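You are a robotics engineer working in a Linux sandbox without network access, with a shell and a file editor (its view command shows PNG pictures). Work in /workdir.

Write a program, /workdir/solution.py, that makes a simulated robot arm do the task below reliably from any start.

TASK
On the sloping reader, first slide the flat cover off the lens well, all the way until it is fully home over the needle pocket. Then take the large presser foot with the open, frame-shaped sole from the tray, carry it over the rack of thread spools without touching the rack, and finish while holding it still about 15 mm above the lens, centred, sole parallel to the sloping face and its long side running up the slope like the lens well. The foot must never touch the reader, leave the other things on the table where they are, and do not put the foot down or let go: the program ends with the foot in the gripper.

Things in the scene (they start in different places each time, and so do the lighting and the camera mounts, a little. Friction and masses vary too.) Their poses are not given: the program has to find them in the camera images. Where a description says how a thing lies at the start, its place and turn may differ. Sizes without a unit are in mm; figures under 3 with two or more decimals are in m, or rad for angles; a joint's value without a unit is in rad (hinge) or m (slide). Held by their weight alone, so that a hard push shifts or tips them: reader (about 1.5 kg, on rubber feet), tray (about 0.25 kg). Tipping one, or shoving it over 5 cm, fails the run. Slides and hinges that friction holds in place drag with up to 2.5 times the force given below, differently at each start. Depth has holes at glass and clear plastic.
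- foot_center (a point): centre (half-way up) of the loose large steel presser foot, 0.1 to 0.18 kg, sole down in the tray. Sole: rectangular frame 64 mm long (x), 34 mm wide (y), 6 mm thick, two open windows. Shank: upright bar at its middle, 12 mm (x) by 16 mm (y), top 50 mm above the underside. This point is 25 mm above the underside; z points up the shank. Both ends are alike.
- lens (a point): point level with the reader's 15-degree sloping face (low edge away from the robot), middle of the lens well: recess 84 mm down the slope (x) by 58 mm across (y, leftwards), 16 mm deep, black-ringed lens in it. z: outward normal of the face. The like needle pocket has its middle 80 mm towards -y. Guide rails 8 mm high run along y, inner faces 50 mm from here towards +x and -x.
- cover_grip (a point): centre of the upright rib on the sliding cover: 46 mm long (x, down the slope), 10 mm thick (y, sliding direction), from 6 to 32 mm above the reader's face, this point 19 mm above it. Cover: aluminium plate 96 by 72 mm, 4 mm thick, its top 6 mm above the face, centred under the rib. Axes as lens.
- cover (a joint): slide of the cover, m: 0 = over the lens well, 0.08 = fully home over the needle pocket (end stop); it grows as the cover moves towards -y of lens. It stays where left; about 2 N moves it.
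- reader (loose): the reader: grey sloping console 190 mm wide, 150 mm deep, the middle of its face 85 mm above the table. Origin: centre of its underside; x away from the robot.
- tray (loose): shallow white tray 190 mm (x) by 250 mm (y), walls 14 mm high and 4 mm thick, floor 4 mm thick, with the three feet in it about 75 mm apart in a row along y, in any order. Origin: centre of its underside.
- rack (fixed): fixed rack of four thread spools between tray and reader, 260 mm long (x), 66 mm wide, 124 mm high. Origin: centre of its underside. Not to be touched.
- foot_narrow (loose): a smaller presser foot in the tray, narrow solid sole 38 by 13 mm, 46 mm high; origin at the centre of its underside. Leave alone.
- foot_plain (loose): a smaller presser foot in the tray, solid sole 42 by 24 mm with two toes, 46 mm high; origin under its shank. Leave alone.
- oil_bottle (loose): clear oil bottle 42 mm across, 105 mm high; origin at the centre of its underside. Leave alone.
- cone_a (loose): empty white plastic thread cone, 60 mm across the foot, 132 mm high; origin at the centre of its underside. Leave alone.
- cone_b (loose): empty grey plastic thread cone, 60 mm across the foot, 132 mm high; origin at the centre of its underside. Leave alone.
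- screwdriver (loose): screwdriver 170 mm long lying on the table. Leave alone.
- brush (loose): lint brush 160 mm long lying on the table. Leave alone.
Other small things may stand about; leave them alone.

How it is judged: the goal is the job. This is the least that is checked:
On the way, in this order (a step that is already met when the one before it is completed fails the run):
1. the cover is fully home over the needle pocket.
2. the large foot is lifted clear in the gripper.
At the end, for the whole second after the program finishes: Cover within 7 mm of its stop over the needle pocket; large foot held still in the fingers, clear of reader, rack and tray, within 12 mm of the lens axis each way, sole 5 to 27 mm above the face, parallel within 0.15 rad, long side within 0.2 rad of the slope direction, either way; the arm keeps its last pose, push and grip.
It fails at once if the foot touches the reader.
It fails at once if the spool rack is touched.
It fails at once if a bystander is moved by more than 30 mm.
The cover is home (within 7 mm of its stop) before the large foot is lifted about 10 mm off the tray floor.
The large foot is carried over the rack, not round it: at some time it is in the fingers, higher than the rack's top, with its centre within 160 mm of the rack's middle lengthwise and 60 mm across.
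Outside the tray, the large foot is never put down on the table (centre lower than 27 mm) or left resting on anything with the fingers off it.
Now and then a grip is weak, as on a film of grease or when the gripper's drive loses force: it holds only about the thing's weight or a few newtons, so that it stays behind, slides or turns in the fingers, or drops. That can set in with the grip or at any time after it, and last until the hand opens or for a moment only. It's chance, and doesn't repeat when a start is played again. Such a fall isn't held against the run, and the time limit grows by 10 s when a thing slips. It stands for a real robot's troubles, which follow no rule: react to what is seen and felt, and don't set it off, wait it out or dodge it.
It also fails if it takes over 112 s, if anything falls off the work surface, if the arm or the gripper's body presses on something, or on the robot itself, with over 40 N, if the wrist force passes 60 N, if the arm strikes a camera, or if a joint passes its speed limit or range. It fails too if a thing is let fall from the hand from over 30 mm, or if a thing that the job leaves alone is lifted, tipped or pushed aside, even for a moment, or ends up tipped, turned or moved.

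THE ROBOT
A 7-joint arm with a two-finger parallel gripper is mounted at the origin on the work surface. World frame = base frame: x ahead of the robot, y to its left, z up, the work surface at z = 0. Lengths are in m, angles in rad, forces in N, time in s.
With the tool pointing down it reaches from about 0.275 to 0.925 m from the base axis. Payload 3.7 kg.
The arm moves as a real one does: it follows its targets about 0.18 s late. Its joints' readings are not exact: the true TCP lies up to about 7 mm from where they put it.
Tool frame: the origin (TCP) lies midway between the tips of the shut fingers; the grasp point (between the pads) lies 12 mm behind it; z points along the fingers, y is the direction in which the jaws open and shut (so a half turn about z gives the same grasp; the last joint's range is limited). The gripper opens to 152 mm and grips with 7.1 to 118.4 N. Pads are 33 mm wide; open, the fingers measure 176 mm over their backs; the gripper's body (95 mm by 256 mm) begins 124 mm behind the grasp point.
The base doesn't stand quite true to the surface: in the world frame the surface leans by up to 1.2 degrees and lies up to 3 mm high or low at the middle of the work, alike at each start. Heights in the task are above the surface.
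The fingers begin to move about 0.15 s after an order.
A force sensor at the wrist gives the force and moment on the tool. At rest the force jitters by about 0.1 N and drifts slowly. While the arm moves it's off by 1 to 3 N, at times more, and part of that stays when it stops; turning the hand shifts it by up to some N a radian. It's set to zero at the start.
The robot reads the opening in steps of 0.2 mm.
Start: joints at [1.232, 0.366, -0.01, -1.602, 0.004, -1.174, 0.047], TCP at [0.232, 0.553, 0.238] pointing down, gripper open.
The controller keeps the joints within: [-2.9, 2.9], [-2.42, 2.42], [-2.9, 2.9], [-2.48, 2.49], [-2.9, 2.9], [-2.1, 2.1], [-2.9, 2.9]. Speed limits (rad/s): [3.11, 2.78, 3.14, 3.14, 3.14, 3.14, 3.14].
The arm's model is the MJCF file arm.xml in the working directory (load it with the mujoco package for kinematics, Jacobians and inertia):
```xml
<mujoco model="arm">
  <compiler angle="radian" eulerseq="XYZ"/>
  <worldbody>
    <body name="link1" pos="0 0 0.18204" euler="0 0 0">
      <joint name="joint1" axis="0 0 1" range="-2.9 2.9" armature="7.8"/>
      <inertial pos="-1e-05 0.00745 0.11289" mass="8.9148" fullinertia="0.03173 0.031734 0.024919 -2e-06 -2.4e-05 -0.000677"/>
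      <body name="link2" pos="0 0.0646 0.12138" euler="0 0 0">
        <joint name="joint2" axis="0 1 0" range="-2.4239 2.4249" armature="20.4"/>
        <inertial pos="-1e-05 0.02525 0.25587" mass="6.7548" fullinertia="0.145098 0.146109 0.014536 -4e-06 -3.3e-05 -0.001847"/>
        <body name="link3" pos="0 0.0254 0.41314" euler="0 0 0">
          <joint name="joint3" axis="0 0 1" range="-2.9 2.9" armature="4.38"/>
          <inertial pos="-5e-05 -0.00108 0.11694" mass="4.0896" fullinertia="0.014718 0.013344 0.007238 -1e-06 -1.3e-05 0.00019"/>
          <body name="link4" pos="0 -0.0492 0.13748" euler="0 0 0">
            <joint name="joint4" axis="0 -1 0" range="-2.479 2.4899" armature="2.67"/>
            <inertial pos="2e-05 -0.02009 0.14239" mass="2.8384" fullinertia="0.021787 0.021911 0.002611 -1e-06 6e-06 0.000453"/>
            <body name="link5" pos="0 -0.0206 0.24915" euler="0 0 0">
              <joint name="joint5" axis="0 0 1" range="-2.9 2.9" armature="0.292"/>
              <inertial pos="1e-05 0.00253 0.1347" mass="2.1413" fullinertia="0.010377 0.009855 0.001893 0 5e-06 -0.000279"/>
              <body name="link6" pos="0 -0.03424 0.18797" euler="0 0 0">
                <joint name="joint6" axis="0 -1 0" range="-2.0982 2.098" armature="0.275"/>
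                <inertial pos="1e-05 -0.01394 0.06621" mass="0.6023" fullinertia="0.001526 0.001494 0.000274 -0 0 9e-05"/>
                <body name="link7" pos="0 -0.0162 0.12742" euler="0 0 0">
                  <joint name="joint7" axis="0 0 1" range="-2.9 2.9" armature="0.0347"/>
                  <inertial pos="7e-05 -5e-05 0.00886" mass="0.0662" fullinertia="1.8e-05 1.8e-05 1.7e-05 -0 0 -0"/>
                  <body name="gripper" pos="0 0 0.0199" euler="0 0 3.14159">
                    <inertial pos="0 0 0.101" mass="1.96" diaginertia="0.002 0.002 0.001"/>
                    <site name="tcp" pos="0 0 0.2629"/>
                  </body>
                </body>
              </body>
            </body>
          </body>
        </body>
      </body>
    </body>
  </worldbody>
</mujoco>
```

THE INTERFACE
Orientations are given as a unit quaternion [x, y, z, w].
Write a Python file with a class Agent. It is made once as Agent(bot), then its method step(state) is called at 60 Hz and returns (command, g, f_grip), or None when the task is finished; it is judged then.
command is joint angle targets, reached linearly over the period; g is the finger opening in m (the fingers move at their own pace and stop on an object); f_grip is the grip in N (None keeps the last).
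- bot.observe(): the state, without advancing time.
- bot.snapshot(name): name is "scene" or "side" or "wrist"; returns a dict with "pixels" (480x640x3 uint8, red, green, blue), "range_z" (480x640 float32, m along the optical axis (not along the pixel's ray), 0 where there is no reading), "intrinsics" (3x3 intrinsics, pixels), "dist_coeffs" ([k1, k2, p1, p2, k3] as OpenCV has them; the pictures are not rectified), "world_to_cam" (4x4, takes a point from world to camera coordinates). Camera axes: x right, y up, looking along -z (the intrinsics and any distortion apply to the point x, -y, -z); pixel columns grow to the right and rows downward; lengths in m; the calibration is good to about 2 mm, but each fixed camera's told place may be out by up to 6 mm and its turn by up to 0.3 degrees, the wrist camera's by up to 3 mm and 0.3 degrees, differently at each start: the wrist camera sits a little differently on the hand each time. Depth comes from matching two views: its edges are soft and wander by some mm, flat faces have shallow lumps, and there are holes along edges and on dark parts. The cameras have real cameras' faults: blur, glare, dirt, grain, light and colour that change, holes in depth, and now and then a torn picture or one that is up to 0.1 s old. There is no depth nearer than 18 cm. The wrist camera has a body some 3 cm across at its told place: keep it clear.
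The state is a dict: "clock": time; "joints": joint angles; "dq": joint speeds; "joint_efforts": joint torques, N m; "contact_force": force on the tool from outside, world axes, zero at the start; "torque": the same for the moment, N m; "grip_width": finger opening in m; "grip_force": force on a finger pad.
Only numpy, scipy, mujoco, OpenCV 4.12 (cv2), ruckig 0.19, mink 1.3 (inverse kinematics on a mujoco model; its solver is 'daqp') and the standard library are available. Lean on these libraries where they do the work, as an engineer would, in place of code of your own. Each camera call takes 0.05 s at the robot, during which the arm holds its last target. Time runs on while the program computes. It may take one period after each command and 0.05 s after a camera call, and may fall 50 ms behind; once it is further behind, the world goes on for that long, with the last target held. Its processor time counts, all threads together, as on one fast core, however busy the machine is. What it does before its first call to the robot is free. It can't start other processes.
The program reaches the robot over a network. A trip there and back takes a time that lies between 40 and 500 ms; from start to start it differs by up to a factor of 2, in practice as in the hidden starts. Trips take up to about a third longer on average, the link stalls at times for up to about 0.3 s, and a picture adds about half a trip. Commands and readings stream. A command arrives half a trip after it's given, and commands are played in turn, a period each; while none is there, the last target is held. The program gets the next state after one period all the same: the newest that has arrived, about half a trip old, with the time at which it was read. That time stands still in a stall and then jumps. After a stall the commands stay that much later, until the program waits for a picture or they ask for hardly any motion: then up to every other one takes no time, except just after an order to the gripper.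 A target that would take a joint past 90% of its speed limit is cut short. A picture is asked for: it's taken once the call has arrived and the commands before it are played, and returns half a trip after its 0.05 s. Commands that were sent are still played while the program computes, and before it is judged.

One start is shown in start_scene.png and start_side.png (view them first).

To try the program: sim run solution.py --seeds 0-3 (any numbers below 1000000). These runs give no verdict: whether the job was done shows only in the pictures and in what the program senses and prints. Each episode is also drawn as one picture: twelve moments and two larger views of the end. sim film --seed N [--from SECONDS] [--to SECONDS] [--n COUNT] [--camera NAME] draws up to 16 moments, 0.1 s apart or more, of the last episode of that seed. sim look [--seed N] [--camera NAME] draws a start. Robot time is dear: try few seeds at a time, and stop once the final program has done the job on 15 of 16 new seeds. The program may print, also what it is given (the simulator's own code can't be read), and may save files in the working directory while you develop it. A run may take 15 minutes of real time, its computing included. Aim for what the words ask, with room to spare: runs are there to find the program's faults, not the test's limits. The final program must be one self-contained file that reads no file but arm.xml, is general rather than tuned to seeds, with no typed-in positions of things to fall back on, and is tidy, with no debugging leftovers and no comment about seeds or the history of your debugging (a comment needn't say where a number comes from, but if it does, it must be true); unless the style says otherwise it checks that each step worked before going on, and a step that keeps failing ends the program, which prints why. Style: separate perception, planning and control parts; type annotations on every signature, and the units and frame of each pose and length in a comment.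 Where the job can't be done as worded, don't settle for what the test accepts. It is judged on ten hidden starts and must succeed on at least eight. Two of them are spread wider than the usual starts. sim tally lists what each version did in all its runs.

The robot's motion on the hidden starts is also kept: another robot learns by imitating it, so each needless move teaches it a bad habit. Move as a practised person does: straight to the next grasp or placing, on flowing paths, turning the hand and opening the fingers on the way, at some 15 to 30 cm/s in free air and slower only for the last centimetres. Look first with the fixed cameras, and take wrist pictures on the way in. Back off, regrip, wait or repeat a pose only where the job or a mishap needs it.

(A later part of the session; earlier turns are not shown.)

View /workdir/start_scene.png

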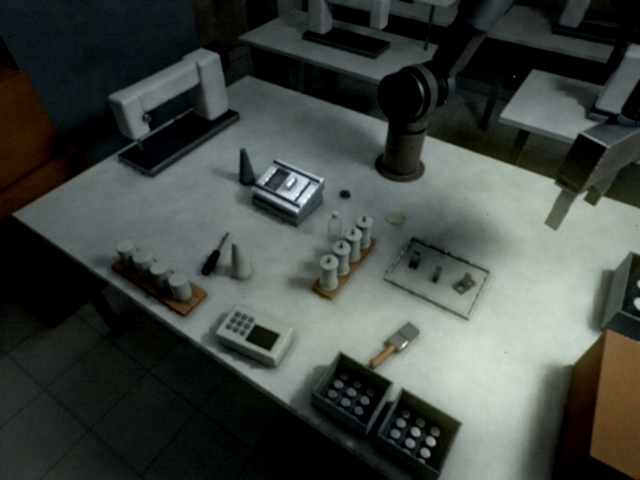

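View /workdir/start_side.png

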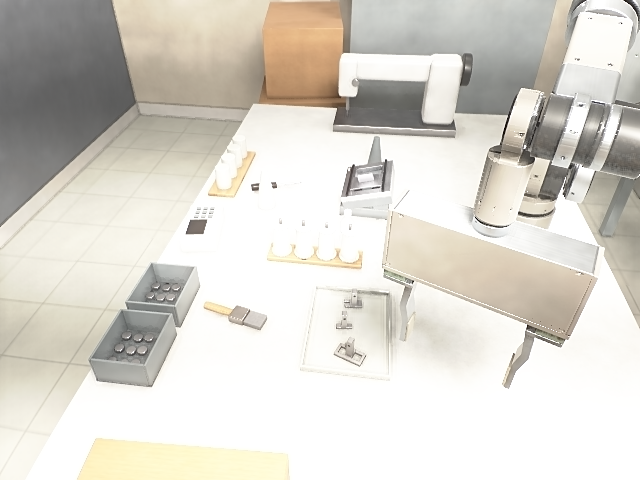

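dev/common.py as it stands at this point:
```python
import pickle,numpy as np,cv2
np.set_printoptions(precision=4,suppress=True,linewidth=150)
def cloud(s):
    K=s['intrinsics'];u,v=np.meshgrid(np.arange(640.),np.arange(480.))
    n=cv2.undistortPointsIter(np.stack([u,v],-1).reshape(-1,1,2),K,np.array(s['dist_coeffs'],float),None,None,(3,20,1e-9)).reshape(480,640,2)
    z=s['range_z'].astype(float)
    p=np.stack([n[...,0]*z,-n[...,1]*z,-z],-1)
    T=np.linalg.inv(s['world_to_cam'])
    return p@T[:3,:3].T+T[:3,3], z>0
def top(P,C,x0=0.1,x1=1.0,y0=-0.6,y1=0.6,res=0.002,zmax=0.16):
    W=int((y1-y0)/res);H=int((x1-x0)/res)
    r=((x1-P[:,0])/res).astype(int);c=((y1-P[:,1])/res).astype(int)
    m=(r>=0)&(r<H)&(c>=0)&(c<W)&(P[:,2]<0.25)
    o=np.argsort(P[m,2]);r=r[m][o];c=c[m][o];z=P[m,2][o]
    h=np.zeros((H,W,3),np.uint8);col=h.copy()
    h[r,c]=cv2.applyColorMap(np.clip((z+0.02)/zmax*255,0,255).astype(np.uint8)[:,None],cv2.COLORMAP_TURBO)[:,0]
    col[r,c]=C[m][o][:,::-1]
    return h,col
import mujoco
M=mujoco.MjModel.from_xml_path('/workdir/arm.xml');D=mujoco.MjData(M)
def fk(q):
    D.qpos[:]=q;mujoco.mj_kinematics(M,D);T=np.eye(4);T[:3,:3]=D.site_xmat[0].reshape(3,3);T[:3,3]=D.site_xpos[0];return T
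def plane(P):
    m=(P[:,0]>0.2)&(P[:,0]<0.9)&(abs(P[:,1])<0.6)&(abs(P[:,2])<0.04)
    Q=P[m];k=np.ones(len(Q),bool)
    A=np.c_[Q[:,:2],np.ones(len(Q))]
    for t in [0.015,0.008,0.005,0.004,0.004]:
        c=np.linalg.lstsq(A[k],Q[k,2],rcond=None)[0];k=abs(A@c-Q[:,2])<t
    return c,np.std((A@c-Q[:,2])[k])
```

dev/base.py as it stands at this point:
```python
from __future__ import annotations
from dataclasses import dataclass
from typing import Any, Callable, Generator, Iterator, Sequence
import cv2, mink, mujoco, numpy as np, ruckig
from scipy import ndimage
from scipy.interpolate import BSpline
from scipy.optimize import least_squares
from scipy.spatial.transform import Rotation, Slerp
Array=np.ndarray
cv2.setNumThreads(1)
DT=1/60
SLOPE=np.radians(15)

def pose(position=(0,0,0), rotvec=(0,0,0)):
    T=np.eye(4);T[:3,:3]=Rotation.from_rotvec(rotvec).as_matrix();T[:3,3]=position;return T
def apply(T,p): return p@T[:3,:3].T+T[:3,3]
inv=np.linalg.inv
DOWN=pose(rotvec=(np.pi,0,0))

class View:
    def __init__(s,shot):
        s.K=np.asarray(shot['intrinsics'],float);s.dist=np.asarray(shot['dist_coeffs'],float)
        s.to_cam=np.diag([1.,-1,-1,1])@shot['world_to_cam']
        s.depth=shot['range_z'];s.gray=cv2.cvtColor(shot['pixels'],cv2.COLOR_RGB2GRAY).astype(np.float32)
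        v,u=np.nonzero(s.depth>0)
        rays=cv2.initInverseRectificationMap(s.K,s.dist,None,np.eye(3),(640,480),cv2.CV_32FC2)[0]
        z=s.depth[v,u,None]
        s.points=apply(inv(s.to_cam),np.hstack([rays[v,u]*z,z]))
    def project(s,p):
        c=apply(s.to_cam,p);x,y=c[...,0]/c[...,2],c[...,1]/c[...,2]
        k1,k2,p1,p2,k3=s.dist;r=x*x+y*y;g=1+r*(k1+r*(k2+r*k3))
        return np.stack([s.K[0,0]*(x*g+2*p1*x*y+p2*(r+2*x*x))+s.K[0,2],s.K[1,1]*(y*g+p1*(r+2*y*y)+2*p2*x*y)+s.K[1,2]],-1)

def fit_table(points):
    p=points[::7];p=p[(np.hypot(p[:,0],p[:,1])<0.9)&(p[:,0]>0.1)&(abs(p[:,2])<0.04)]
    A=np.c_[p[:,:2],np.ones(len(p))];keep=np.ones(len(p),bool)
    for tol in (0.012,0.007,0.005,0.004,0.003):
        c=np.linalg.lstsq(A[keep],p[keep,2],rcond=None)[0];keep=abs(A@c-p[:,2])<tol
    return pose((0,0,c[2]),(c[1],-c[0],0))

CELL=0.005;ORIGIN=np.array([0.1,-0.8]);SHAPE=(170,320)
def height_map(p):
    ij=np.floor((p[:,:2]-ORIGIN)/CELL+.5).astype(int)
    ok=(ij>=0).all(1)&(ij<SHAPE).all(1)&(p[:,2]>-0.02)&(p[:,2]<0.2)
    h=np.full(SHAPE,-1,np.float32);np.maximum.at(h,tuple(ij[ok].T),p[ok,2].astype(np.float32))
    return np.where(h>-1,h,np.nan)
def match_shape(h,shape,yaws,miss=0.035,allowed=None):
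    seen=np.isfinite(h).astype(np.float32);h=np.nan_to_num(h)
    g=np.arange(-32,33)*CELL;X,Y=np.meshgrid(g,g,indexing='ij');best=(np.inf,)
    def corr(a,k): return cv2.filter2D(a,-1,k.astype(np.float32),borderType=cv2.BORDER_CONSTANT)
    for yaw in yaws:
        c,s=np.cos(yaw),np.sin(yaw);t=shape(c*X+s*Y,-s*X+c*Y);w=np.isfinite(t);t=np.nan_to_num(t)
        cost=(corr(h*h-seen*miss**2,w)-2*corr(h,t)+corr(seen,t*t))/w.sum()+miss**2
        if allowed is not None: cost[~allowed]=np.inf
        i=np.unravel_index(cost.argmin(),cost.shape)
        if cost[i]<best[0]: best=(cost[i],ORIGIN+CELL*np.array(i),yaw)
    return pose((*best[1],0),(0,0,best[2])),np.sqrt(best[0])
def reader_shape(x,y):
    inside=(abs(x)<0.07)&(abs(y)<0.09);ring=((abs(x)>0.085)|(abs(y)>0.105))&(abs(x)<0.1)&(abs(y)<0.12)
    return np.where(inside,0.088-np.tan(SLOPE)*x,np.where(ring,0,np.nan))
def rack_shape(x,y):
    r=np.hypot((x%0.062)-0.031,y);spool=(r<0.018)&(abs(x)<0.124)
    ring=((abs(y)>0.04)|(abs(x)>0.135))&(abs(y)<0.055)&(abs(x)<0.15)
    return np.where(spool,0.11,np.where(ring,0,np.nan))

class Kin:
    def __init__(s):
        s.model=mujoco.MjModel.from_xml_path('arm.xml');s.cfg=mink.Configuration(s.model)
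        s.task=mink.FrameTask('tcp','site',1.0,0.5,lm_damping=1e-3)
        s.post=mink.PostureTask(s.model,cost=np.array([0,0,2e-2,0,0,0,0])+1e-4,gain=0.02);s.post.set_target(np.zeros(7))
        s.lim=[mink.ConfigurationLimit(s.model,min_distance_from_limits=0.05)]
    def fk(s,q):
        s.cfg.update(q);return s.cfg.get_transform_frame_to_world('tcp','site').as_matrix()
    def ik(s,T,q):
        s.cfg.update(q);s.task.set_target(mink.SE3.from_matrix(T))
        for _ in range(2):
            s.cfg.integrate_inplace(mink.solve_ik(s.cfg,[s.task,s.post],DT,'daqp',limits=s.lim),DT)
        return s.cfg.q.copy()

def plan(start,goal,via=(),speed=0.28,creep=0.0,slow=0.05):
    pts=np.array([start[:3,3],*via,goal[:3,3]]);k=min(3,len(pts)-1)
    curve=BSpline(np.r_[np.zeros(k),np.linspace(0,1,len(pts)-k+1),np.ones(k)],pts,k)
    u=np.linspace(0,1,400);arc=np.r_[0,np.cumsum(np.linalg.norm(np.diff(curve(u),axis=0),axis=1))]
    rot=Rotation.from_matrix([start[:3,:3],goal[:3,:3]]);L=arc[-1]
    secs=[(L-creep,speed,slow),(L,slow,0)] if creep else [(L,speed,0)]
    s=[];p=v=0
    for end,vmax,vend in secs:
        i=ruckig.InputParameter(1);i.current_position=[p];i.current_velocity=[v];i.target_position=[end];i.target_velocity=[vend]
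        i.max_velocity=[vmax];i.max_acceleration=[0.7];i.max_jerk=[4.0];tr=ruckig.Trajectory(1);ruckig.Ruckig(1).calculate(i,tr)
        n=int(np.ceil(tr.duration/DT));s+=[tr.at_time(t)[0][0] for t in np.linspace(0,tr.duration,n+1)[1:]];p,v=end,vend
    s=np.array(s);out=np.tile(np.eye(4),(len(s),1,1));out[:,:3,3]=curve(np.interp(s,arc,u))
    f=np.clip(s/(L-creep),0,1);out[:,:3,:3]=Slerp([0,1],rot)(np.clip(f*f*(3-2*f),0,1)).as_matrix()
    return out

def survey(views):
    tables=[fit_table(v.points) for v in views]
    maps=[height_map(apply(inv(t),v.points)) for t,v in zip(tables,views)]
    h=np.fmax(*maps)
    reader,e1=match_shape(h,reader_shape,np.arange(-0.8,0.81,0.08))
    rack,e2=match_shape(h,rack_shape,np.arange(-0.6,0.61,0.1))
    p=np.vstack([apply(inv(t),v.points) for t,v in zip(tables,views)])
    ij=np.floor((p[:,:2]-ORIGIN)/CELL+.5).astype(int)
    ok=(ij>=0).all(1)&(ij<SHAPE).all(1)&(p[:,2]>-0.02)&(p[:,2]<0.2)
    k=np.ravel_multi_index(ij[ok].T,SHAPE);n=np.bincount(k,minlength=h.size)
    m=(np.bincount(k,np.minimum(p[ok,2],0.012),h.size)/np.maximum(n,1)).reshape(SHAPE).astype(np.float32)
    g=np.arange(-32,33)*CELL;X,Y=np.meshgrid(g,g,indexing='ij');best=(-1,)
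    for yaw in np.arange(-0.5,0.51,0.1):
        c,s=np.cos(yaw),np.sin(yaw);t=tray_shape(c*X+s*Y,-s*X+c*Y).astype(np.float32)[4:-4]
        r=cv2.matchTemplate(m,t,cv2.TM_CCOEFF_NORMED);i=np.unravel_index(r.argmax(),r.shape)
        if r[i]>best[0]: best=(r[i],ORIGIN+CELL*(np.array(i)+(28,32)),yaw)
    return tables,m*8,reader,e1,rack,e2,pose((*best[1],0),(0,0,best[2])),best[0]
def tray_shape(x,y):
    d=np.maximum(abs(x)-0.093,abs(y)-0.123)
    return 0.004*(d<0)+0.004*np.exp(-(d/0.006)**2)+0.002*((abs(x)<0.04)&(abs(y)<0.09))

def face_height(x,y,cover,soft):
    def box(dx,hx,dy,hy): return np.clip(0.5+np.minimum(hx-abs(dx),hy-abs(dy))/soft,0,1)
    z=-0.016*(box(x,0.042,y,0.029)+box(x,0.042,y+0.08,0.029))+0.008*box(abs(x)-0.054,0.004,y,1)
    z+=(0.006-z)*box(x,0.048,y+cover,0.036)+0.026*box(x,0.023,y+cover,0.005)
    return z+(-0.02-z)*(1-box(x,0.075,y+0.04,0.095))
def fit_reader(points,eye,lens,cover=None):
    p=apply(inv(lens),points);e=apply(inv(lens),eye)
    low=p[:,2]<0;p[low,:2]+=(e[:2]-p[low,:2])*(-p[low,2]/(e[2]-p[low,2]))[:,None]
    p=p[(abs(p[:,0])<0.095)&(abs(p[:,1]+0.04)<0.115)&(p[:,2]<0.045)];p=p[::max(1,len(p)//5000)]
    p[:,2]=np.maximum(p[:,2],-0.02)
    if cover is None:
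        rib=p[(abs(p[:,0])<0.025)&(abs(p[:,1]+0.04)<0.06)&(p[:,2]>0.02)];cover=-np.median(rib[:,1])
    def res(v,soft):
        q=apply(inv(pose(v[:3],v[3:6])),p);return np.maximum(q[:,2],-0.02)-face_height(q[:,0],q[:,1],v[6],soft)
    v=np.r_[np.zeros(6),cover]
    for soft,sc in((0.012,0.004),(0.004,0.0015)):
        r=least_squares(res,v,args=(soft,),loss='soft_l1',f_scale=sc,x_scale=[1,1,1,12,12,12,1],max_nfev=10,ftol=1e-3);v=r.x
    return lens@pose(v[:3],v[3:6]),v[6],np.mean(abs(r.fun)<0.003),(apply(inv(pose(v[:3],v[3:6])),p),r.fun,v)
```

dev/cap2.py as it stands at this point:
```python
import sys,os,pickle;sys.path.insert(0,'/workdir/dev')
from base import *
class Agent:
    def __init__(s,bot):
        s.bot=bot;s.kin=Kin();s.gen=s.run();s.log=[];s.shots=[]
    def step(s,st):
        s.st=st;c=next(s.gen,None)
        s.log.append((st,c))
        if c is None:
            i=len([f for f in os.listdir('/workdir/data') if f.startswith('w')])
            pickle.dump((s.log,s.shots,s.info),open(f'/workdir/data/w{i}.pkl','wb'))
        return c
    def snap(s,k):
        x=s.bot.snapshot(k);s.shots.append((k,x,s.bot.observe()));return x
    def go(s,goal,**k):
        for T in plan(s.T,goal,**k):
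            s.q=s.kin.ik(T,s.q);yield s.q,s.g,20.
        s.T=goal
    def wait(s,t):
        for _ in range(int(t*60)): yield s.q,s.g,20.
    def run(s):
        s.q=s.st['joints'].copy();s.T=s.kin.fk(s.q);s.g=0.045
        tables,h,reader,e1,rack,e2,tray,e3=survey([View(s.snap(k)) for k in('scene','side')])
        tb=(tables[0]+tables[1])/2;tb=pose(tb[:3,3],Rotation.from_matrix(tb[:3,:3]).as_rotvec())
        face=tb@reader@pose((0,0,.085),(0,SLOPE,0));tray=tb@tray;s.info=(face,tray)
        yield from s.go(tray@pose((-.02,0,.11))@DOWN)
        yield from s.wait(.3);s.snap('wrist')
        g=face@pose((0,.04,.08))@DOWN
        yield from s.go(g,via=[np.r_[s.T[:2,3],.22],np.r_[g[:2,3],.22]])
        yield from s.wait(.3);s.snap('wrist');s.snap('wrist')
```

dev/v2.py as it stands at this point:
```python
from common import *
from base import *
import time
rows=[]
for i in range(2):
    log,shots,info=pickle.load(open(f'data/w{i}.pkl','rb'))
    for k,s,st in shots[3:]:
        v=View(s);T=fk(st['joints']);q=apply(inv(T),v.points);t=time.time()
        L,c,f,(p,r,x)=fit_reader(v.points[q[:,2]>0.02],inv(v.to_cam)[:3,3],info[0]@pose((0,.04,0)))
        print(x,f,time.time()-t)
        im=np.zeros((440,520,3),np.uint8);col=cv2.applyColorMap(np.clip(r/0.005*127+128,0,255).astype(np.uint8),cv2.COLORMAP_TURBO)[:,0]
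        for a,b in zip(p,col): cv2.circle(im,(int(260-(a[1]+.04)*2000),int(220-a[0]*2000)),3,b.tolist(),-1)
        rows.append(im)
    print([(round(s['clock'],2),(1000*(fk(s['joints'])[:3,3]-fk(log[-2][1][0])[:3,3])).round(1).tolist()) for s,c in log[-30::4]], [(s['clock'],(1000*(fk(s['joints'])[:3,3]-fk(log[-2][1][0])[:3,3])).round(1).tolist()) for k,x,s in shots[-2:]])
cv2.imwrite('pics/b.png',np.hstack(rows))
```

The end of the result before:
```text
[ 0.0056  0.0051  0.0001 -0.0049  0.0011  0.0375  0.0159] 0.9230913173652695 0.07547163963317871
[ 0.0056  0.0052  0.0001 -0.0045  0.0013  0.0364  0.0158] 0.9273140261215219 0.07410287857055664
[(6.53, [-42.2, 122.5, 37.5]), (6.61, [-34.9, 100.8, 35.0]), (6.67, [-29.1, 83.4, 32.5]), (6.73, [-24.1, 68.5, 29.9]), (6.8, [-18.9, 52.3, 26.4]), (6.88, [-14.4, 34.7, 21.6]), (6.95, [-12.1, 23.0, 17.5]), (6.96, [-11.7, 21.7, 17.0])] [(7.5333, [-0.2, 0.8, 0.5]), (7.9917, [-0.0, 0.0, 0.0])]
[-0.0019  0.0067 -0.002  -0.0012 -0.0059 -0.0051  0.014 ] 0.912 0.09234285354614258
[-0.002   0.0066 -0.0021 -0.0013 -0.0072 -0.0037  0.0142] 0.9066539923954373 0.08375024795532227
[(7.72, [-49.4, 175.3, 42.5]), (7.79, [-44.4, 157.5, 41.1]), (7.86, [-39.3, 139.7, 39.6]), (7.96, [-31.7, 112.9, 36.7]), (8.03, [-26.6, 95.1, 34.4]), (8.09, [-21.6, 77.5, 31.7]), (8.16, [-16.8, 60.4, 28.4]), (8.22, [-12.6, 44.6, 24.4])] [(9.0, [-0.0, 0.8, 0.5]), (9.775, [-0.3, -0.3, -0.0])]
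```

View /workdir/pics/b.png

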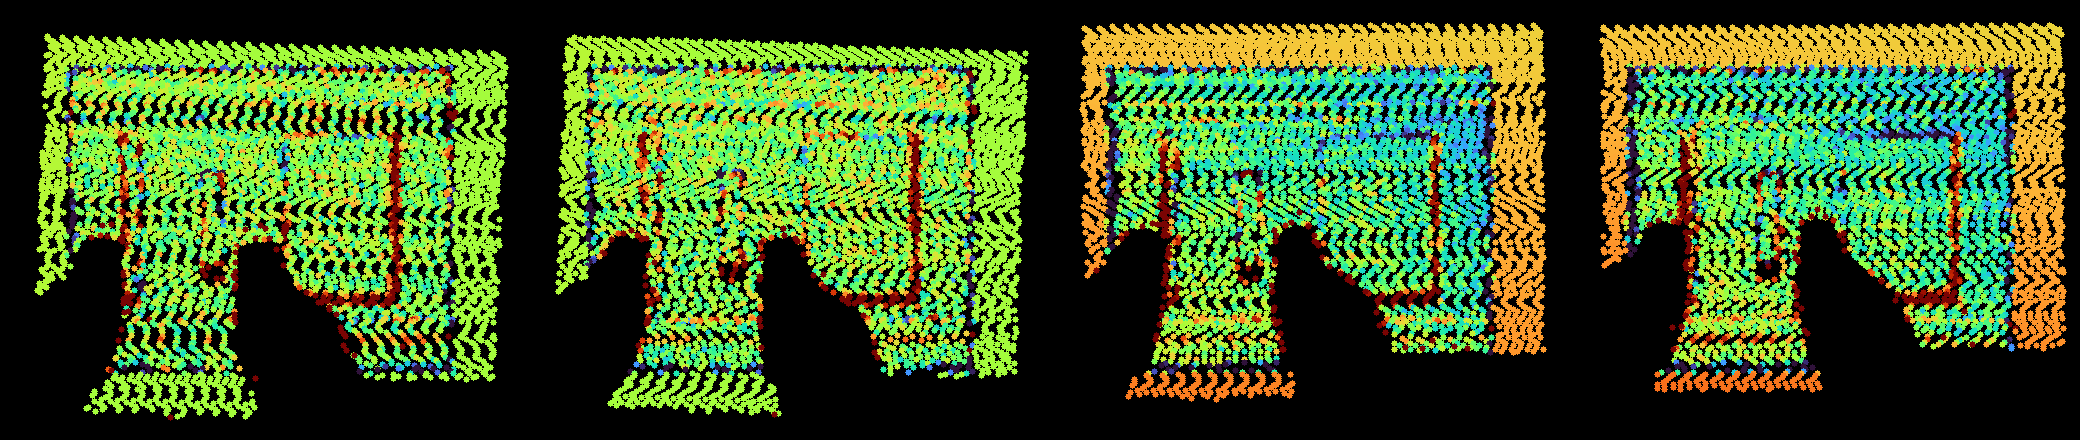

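```bash
cd /workdir; python - <<'E'
s=open('dev/base.py').read()
s=s.replace("    p[:,2]=np.maximum(p[:,2],-0.02)\n","")
s=s.replace("out[:,:3,3]=curve","out[:,:3,3]=curve").replace("L=arc[-1]\n","L=arc[-1];speed=min(speed,0.8*L/((rot[0].inv()*rot[1]).magnitude()+1e-6))\n")
open('dev/base.py','w').write(s)
s=open('dev/cap2.py').read()
s=s[:s.index("        yield from s.go(tray@")].replace("20.","7.1").replace("0.045","0.036")+'''        lens=face@pose((0,.04,0));g=lens@pose((0,-.02,.07))@DOWN
        yield from s.go(g,via=[np.r_[g[:2,3],.24]+[0,.15,0]])
        yield from s.wait(.2);v=View(s.snap('wrist'));q=apply(inv(s.T),v.points)
        lens,c,f,_=fit_reader(v.points[q[:,2]>0.02],inv(v.to_cam)[:3,3],lens);s.info=(lens,tray,c);print(c,f)
        at=lambda y,z:lens@pose((0,y,z))@DOWN
        yield from s.go(at(-c-.013+.007,.015),speed=.1)
        yield from s.go(at(-.08-.013-.006,.015),speed=.08,creep=.014,slow=.01)
        yield from s.wait(.6)
        yield from s.go(at(-.08,.07),speed=.1)
        yield from s.wait(.2);v=View(s.snap('wrist'));q=apply(inv(s.T),v.points)
        l2,c,f,_=fit_reader(v.points[q[:,2]>0.02],inv(v.to_cam)[:3,3],lens);print(c,f,(inv(lens)@l2)[:3,3])
        g=tray@pose((-.02,0,.1))@DOWN;s.g=.045
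        yield from s.go(g,via=[np.r_[s.T[:2,3],.23],np.r_[g[:2,3],.23]])
        yield from s.wait(.2);s.snap('wrist')
'''
open('dev/cap2.py','w').write(s)
E
sim run dev/cap2.py --seeds 0-2
cat > dev/v2.py <<'E'
from common import *
from base import *
rows=[]
for i in range(2,5):
    log,shots,(lens,tray,c)=pickle.load(open(f'data/w{i}.pkl','rb'))
    print('run',i)
    for st,cm in log[:-1:7]:
        p=(inv(lens)@fk(st['joints']))[:3,3]*1000;pc=(inv(lens)@fk(cm[0]))[:3,3]*1000
        if p[2]<30 and abs(p[1])<120: print('%.2f'%st['clock'],p.round(1),pc[1].round(1),(lens[:3,:3].T@st['contact_force']).round(1),round(st['grip_width']*1000,1),round(st['grip_force'],1))
    s=shots[-1][1];P,m=cloud(s);P=apply(inv(tray),P)
    h=cv2.applyColorMap(np.clip((P[...,2]+0.005)/0.06*255,0,255).astype(np.uint8),cv2.COLORMAP_TURBO);h[~m]=0
    rows.append(np.hstack([cv2.resize(a[150:320,170:470],None,fx=3.2,fy=3.2,interpolation=cv2.INTER_CUBIC) for a in (s['pixels'][:,:,::-1],h)]))
cv2.imwrite('pics/b.png',np.vstack(rows))
E
python dev/v2.py
```

View /workdir/pics/b.png

```text
seed 0: ran (16.36 s, 0.63 s of it while the program computed)
  peaks (forces smoothed over 0.04 s; joint_speed as a share of its limit): {'wrist_N': 8.07, 'joint_speed': 0.22}
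  printed:
    0.01578248061817905 0.9198242723778144
    0.07944792631009645 0.9095543806646526 [ 0.00058291 -0.00317749  0.0007272 ]
seed 1: ran (18.47 s, 0.63 s of it while the program computed)
  peaks (forces smoothed over 0.04 s; joint_speed as a share of its limit): {'wrist_N': 8.19, 'joint_speed': 0.23}
  printed:
    0.01291210374621181 0.9080862037207589
    0.07934100328715413 0.9083634978091065 [ 0.00048523 -0.00208323  0.000811  ]
seed 2: ran (17.06 s, 0.57 s of it while the program computed)
  peaks (forces smoothed over 0.04 s; joint_speed as a share of its limit): {'wrist_N': 7.11, 'joint_speed': 0.23}
  printed:
    0.01282436012425324 0.9260735640514586
    0.06516206113541101 0.9095854436315888 [ 0.00270296 -0.02135932  0.00095819]
seed 0 drawn, picture: /workdir/pics/film_17_0.png
seed 1 drawn, picture: /workdir/pics/film_17_1.png
seed 2 drawn, picture: /workdir/pics/film_17_2.png
3 run
run 2
6.80 [ -1.7 -24.5  23. ] -38.4 [ 0.1 -0.7 -1.1] 36.1 0.0
6.93 [ -1.2 -23.6  16.6] -47.7 [ 0.3 -0.1 -0.2] 36.1 0.0
6.99 [ -0.8 -23.3  15.7] -57.0 [ 0.5 -0.1 -0.1] 36.1 0.0
7.17 [ -0.8 -24.4  14.3] -66.3 [0.7 1.3 0.5] 36.1 0.0
7.29 [ -1.7 -30.2  12.7] -75.6 [-3.9  4.8  2.4] 36.1 2.3
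7.38 [ -0.7 -37.9  12.6] -82.8 [-3.9  4.2  0.2] 36.1 2.3
7.53 [ -0.6 -49.6  12.7] -85.0 [-3.5  4.8  1.4] 36.1 2.3
7.64 [ -0.6 -59.   12.7] -86.2 [-4.1  4.1  1.6] 36.1 2.3
7.74 [ -0.6 -66.9  12.8] -87.3 [-4.4  4.7  2.8] 36.1 2.3
7.87 [ -0.4 -75.2  12.7] -88.5 [-3.3  3.7  3.4] 36.1 2.3
7.98 [ -0.3 -79.9  12.8] -89.7 [-3.6  3.3 -1.7] 36.1 2.2
8.08 [ -0.3 -81.8  12.8] -90.8 [-2.6  4.1 -1.1] 36.1 2.2
8.18 [ -0.3 -82.8  12.8] -92.0 [-2.8  4.3 -1.8] 36.1 2.2
8.33 [ -0.3 -84.3  12.8] -93.2 [-2.9  3.3 -1.7] 36.1 2.2
8.46 [ -0.3 -85.6  12.8] -94.3 [-3.1  4.1 -1.7] 36.1 2.2
8.52 [ -0.3 -86.2  12.9] -95.5 [-3.   4.2 -2. ] 36.1 2.2
8.68 [ -0.3 -87.8  12.9] -96.7 [-2.9  3.8 -2. ] 36.1 2.2
8.81 [ -0.3 -89.1  12.9] -97.8 [-2.7  4.  -1.9] 36.1 2.2
8.93 [ -0.3 -90.3  12.9] -98.9 [-3.2  3.9 -1.5] 36.1 2.2
8.97 [ -0.3 -90.7  12.9] -99.0 [-3.1  3.5 -1.4] 36.1 2.2
9.09 [ -0.3 -91.9  12.9] -99.0 [-3.5  3.7 -1.5] 36.1 2.2
9.28 [ -0.2 -93.5  12.9] -99.0 [-1.9  7.  -0.2] 36.1 3.5
9.39 [  0.1 -94.5  13. ] -99.0 [-2.4  6.9  0.6] 36.1 3.6
9.45 [  0.2 -94.9  13. ] -99.0 [-2.2  7.   1.1] 36.1 3.7
9.60 [  0.4 -95.3  13. ] -99.0 [-2.1  7.   1.2] 36.1 3.8
9.71 [  0.4 -95.4  13. ] -98.0 [-2.1  7.   0.8] 36.1 3.7
9.82 [  0.4 -95.4  13. ] -94.9 [-2.1  6.9  0.8] 36.1 3.7
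9.91 [  0.4 -95.4  13. ] -91.1 [-2.3  6.9  0.8] 36.1 3.7
10.07 [  0.4 -95.5  13.1] -87.3 [-0.4  4.4 -4.3] 36.1 2.5
10.21 [ -0.  -95.5  14.6] -83.6 [ 1.2  4.5 -5.5] 36.1 2.3
10.31 [ -0.9 -95.6  17.2] -80.7 [ 1.8  3.6 -6.3] 36.1 2.3
10.44 [ -2.2 -95.6  27.3] -80.0 [-0.3  0.7 -1.3] 36.1 0.1
run 3
7.13 [  0.8 -18.3  21.1] -41.7 [ 0.7  0.  -0.3] 36.1 0.0
7.25 [  0.2 -18.5  16.5] -50.9 [-0.6 -0.4 -0.5] 36.1 0.0
7.36 [  0.3 -19.5  15.6] -60.1 [-0.6  0.6 -0.1] 36.1 0.0
7.50 [ -0.8 -25.3  14.7] -69.3 [ 0.3  0.4 -0. ] 36.1 0.0
7.58 [ -1.9 -29.7  13.6] -78.3 [3.  5.4 5. ] 36.1 2.6
7.68 [ -3.7 -36.8  12.2] -83.8 [1.9 4.3 3.5] 36.1 2.6
7.74 [ -3.8 -41.3  11.9] -85.3 [1.  4.8 3.9] 36.1 2.6
7.84 [ -3.7 -49.3  11.8] -86.5 [-1.7  3.3  3.8] 36.1 2.6
8.07 [ -3.1 -67.1  11.4] -87.7 [-4.5  5.3  4.3] 36.1 2.6
8.18 [ -3.  -74.9  11.3] -88.8 [-2.8  3.9  3.9] 36.1 2.5
8.28 [ -2.7 -80.3  11.5] -90.0 [-1.2  4.1 -4.8] 36.1 2.4
8.43 [ -1.  -84.1  13.1] -91.2 [ 0.   3.3 -3.3] 36.1 2.0
8.54 [ -0.3 -85.6  14.1] -92.3 [-0.   4.  -3.6] 36.1 2.0
8.66 [  0.1 -87.   14.6] -93.5 [ 0.2  3.9 -3.8] 36.1 2.1
8.78 [  0.4 -88.4  14.8] -94.7 [ 0.5  3.6 -4.1] 36.1 2.0
8.88 [  0.5 -89.4  14.9] -95.8 [ 1.   3.7 -4. ] 36.1 2.0
8.97 [  0.5 -90.4  15. ] -97.0 [ 1.2  3.7 -3.8] 36.1 2.0
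9.09 [  0.5 -91.7  15. ] -98.2 [ 1.1  3.6 -3.9] 36.1 2.0
9.20 [  0.4 -92.8  15. ] -99.0 [ 1.5  3.9 -4.5] 36.1 2.0
9.29 [  0.4 -93.7  15. ] -99.0 [ 1.5  3.7 -3.9] 36.1 2.0
9.47 [  0.3 -95.4  15. ] -99.0 [ 1.4  3.8 -4.1] 36.1 2.0
9.59 [  0.2 -96.7  15. ] -99.0 [ 1.1  3.3 -4.3] 36.1 2.0
9.62 [  0.2 -96.9  15. ] -99.0 [ 1.   3.6 -4.1] 36.1 2.0
9.82 [  0.2 -98.4  15. ] -99.0 [ 1.1  3.6 -3.9] 36.1 2.0
9.95 [  0.2 -98.6  15. ] -98.9 [ 1.   3.8 -4.3] 36.1 2.0
10.05 [  0.2 -98.6  15. ] -97.3 [ 0.8  3.7 -3.8] 36.1 2.0
10.17 [  0.2 -98.6  15. ] -93.8 [ 0.8  4.  -3.9] 36.1 2.0
10.27 [ -0.  -99.1  15. ] -90.0 [ 2.2  3.3 -3. ] 36.1 1.9
10.40 [ -0.1 -99.2  15. ] -86.2 [ 2.2  3.5 -3.4] 36.1 1.9
10.52 [ -0.2 -99.2  15.3] -82.6 [ 1.3  3.8 -3.8] 36.1 1.9
10.63 [ -1.1 -99.2  16.9] -80.3 [ 1.2  3.3 -4.5] 36.1 1.8
10.68 [ -1.5 -99.2  17.9] -80.0 [ 1.4  4.1 -3.9] 36.1 1.8
10.79 [ -2.4 -98.7  25.1] -80.0 [-0.  -1.1 -1.2] 36.1 0.0
run 4
8.18 [  0.5 -19.7  29.9] -38.3 [-0.5 -0.1 -0.2] 36.1 0.0
8.29 [  0.  -19.3  20.6] -47.6 [-1.6  0.1 -0.4] 36.1 0.0
8.41 [ -0.1 -19.1  16.4] -56.9 [-0.3  0.1 -0.2] 36.1 0.0
8.53 [  0.1 -19.6  15.6] -66.3 [-0.5  0.3  0.2] 36.1 0.0
8.65 [ -1.1 -22.   14.2] -75.6 [-0.7  0.6  0.1] 36.1 0.0
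8.74 [ -2.6 -26.1  12.1] -82.8 [-0.6  0.2 -1.2] 36.1 0.0
8.86 [ -1.9 -35.   12. ] -85.0 [-4.   3.3 -1.5] 36.1 2.2
8.99 [ -1.6 -44.5  12.1] -86.2 [-4.4  4.4 -1.4] 36.1 2.2
9.11 [ -1.6 -53.3  12.1] -87.3 [-4.6  4.1 -0.9] 36.1 2.3
9.16 [ -1.6 -57.3  12.1] -88.5 [-4.8  4.7 -0.3] 36.1 2.3
9.28 [ -1.6 -66.6  12.2] -89.7 [-4.9  4.9 -0.1] 36.1 2.3
9.45 [ -1.6 -76.3  12.2] -90.8 [-5.   4.7  0.3] 36.1 2.2
9.57 [ -1.6 -80.6  12.2] -92.0 [-4.9  4.4  1.8] 36.1 2.2
9.68 [ -1.6 -83.   12.2] -93.2 [-4.5  4.2  1.2] 36.1 2.1
9.82 [ -1.6 -84.6  12.2] -94.3 [-4.7  4.4  1. ] 36.1 2.1
9.93 [ -1.6 -85.8  12.2] -95.5 [-4.8  4.6  0.4] 36.1 2.1
10.05 [ -1.6 -86.9  12.2] -96.7 [-4.6  4.6  0.8] 36.1 2.1
10.15 [ -1.6 -87.9  12.2] -97.8 [-4.8  4.3  0.9] 36.1 2.1
10.24 [ -1.6 -88.8  12.2] -98.9 [-4.7  4.3  0.9] 36.1 2.1
10.39 [ -1.6 -90.3  12.2] -99.0 [-4.7  4.3  0.6] 36.1 2.1
10.51 [ -1.6 -91.5  12.2] -99.0 [-4.3  4.3  0.8] 36.1 2.1
10.58 [ -1.6 -92.3  12.2] -99.0 [-4.6  4.6  0.6] 36.1 2.1
10.70 [ -1.6 -93.4  12.2] -99.0 [-4.8  4.3  0.8] 36.1 2.1
10.82 [ -1.6 -94.6  12.2] -99.0 [-5.   4.6  0.6] 36.1 2.1
10.93 [ -1.6 -95.8  12.2] -99.0 [-4.7  4.5  0.9] 36.1 2.1
11.06 [ -1.5 -96.4  12.3] -98.0 [-4.1  6.8  1.6] 36.1 3.4
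11.18 [ -1.4 -96.6  12.3] -94.9 [-4.1  7.1  1.8] 36.1 3.5
11.32 [ -1.3 -96.7  12.3] -91.1 [-4.1  7.1  1.7] 36.1 3.4
11.45 [ -1.3 -96.7  12.3] -87.3 [-4.   7.1  1.6] 36.1 3.4
11.57 [ -1.3 -96.7  12.3] -83.6 [-4.1  7.   1.2] 36.1 3.5
11.65 [ -1.3 -96.6  12.3] -80.7 [-2.5  6.1 -2.7] 36.1 2.8
11.77 [ -1.2 -96.9  13.6] -80.0 [ 0.4  4.4 -5. ] 36.1 2.1
11.89 [ -2.5 -97.1  18.6] -80.0 [-0.8  3.6 -4.6] 36.1 1.9
```

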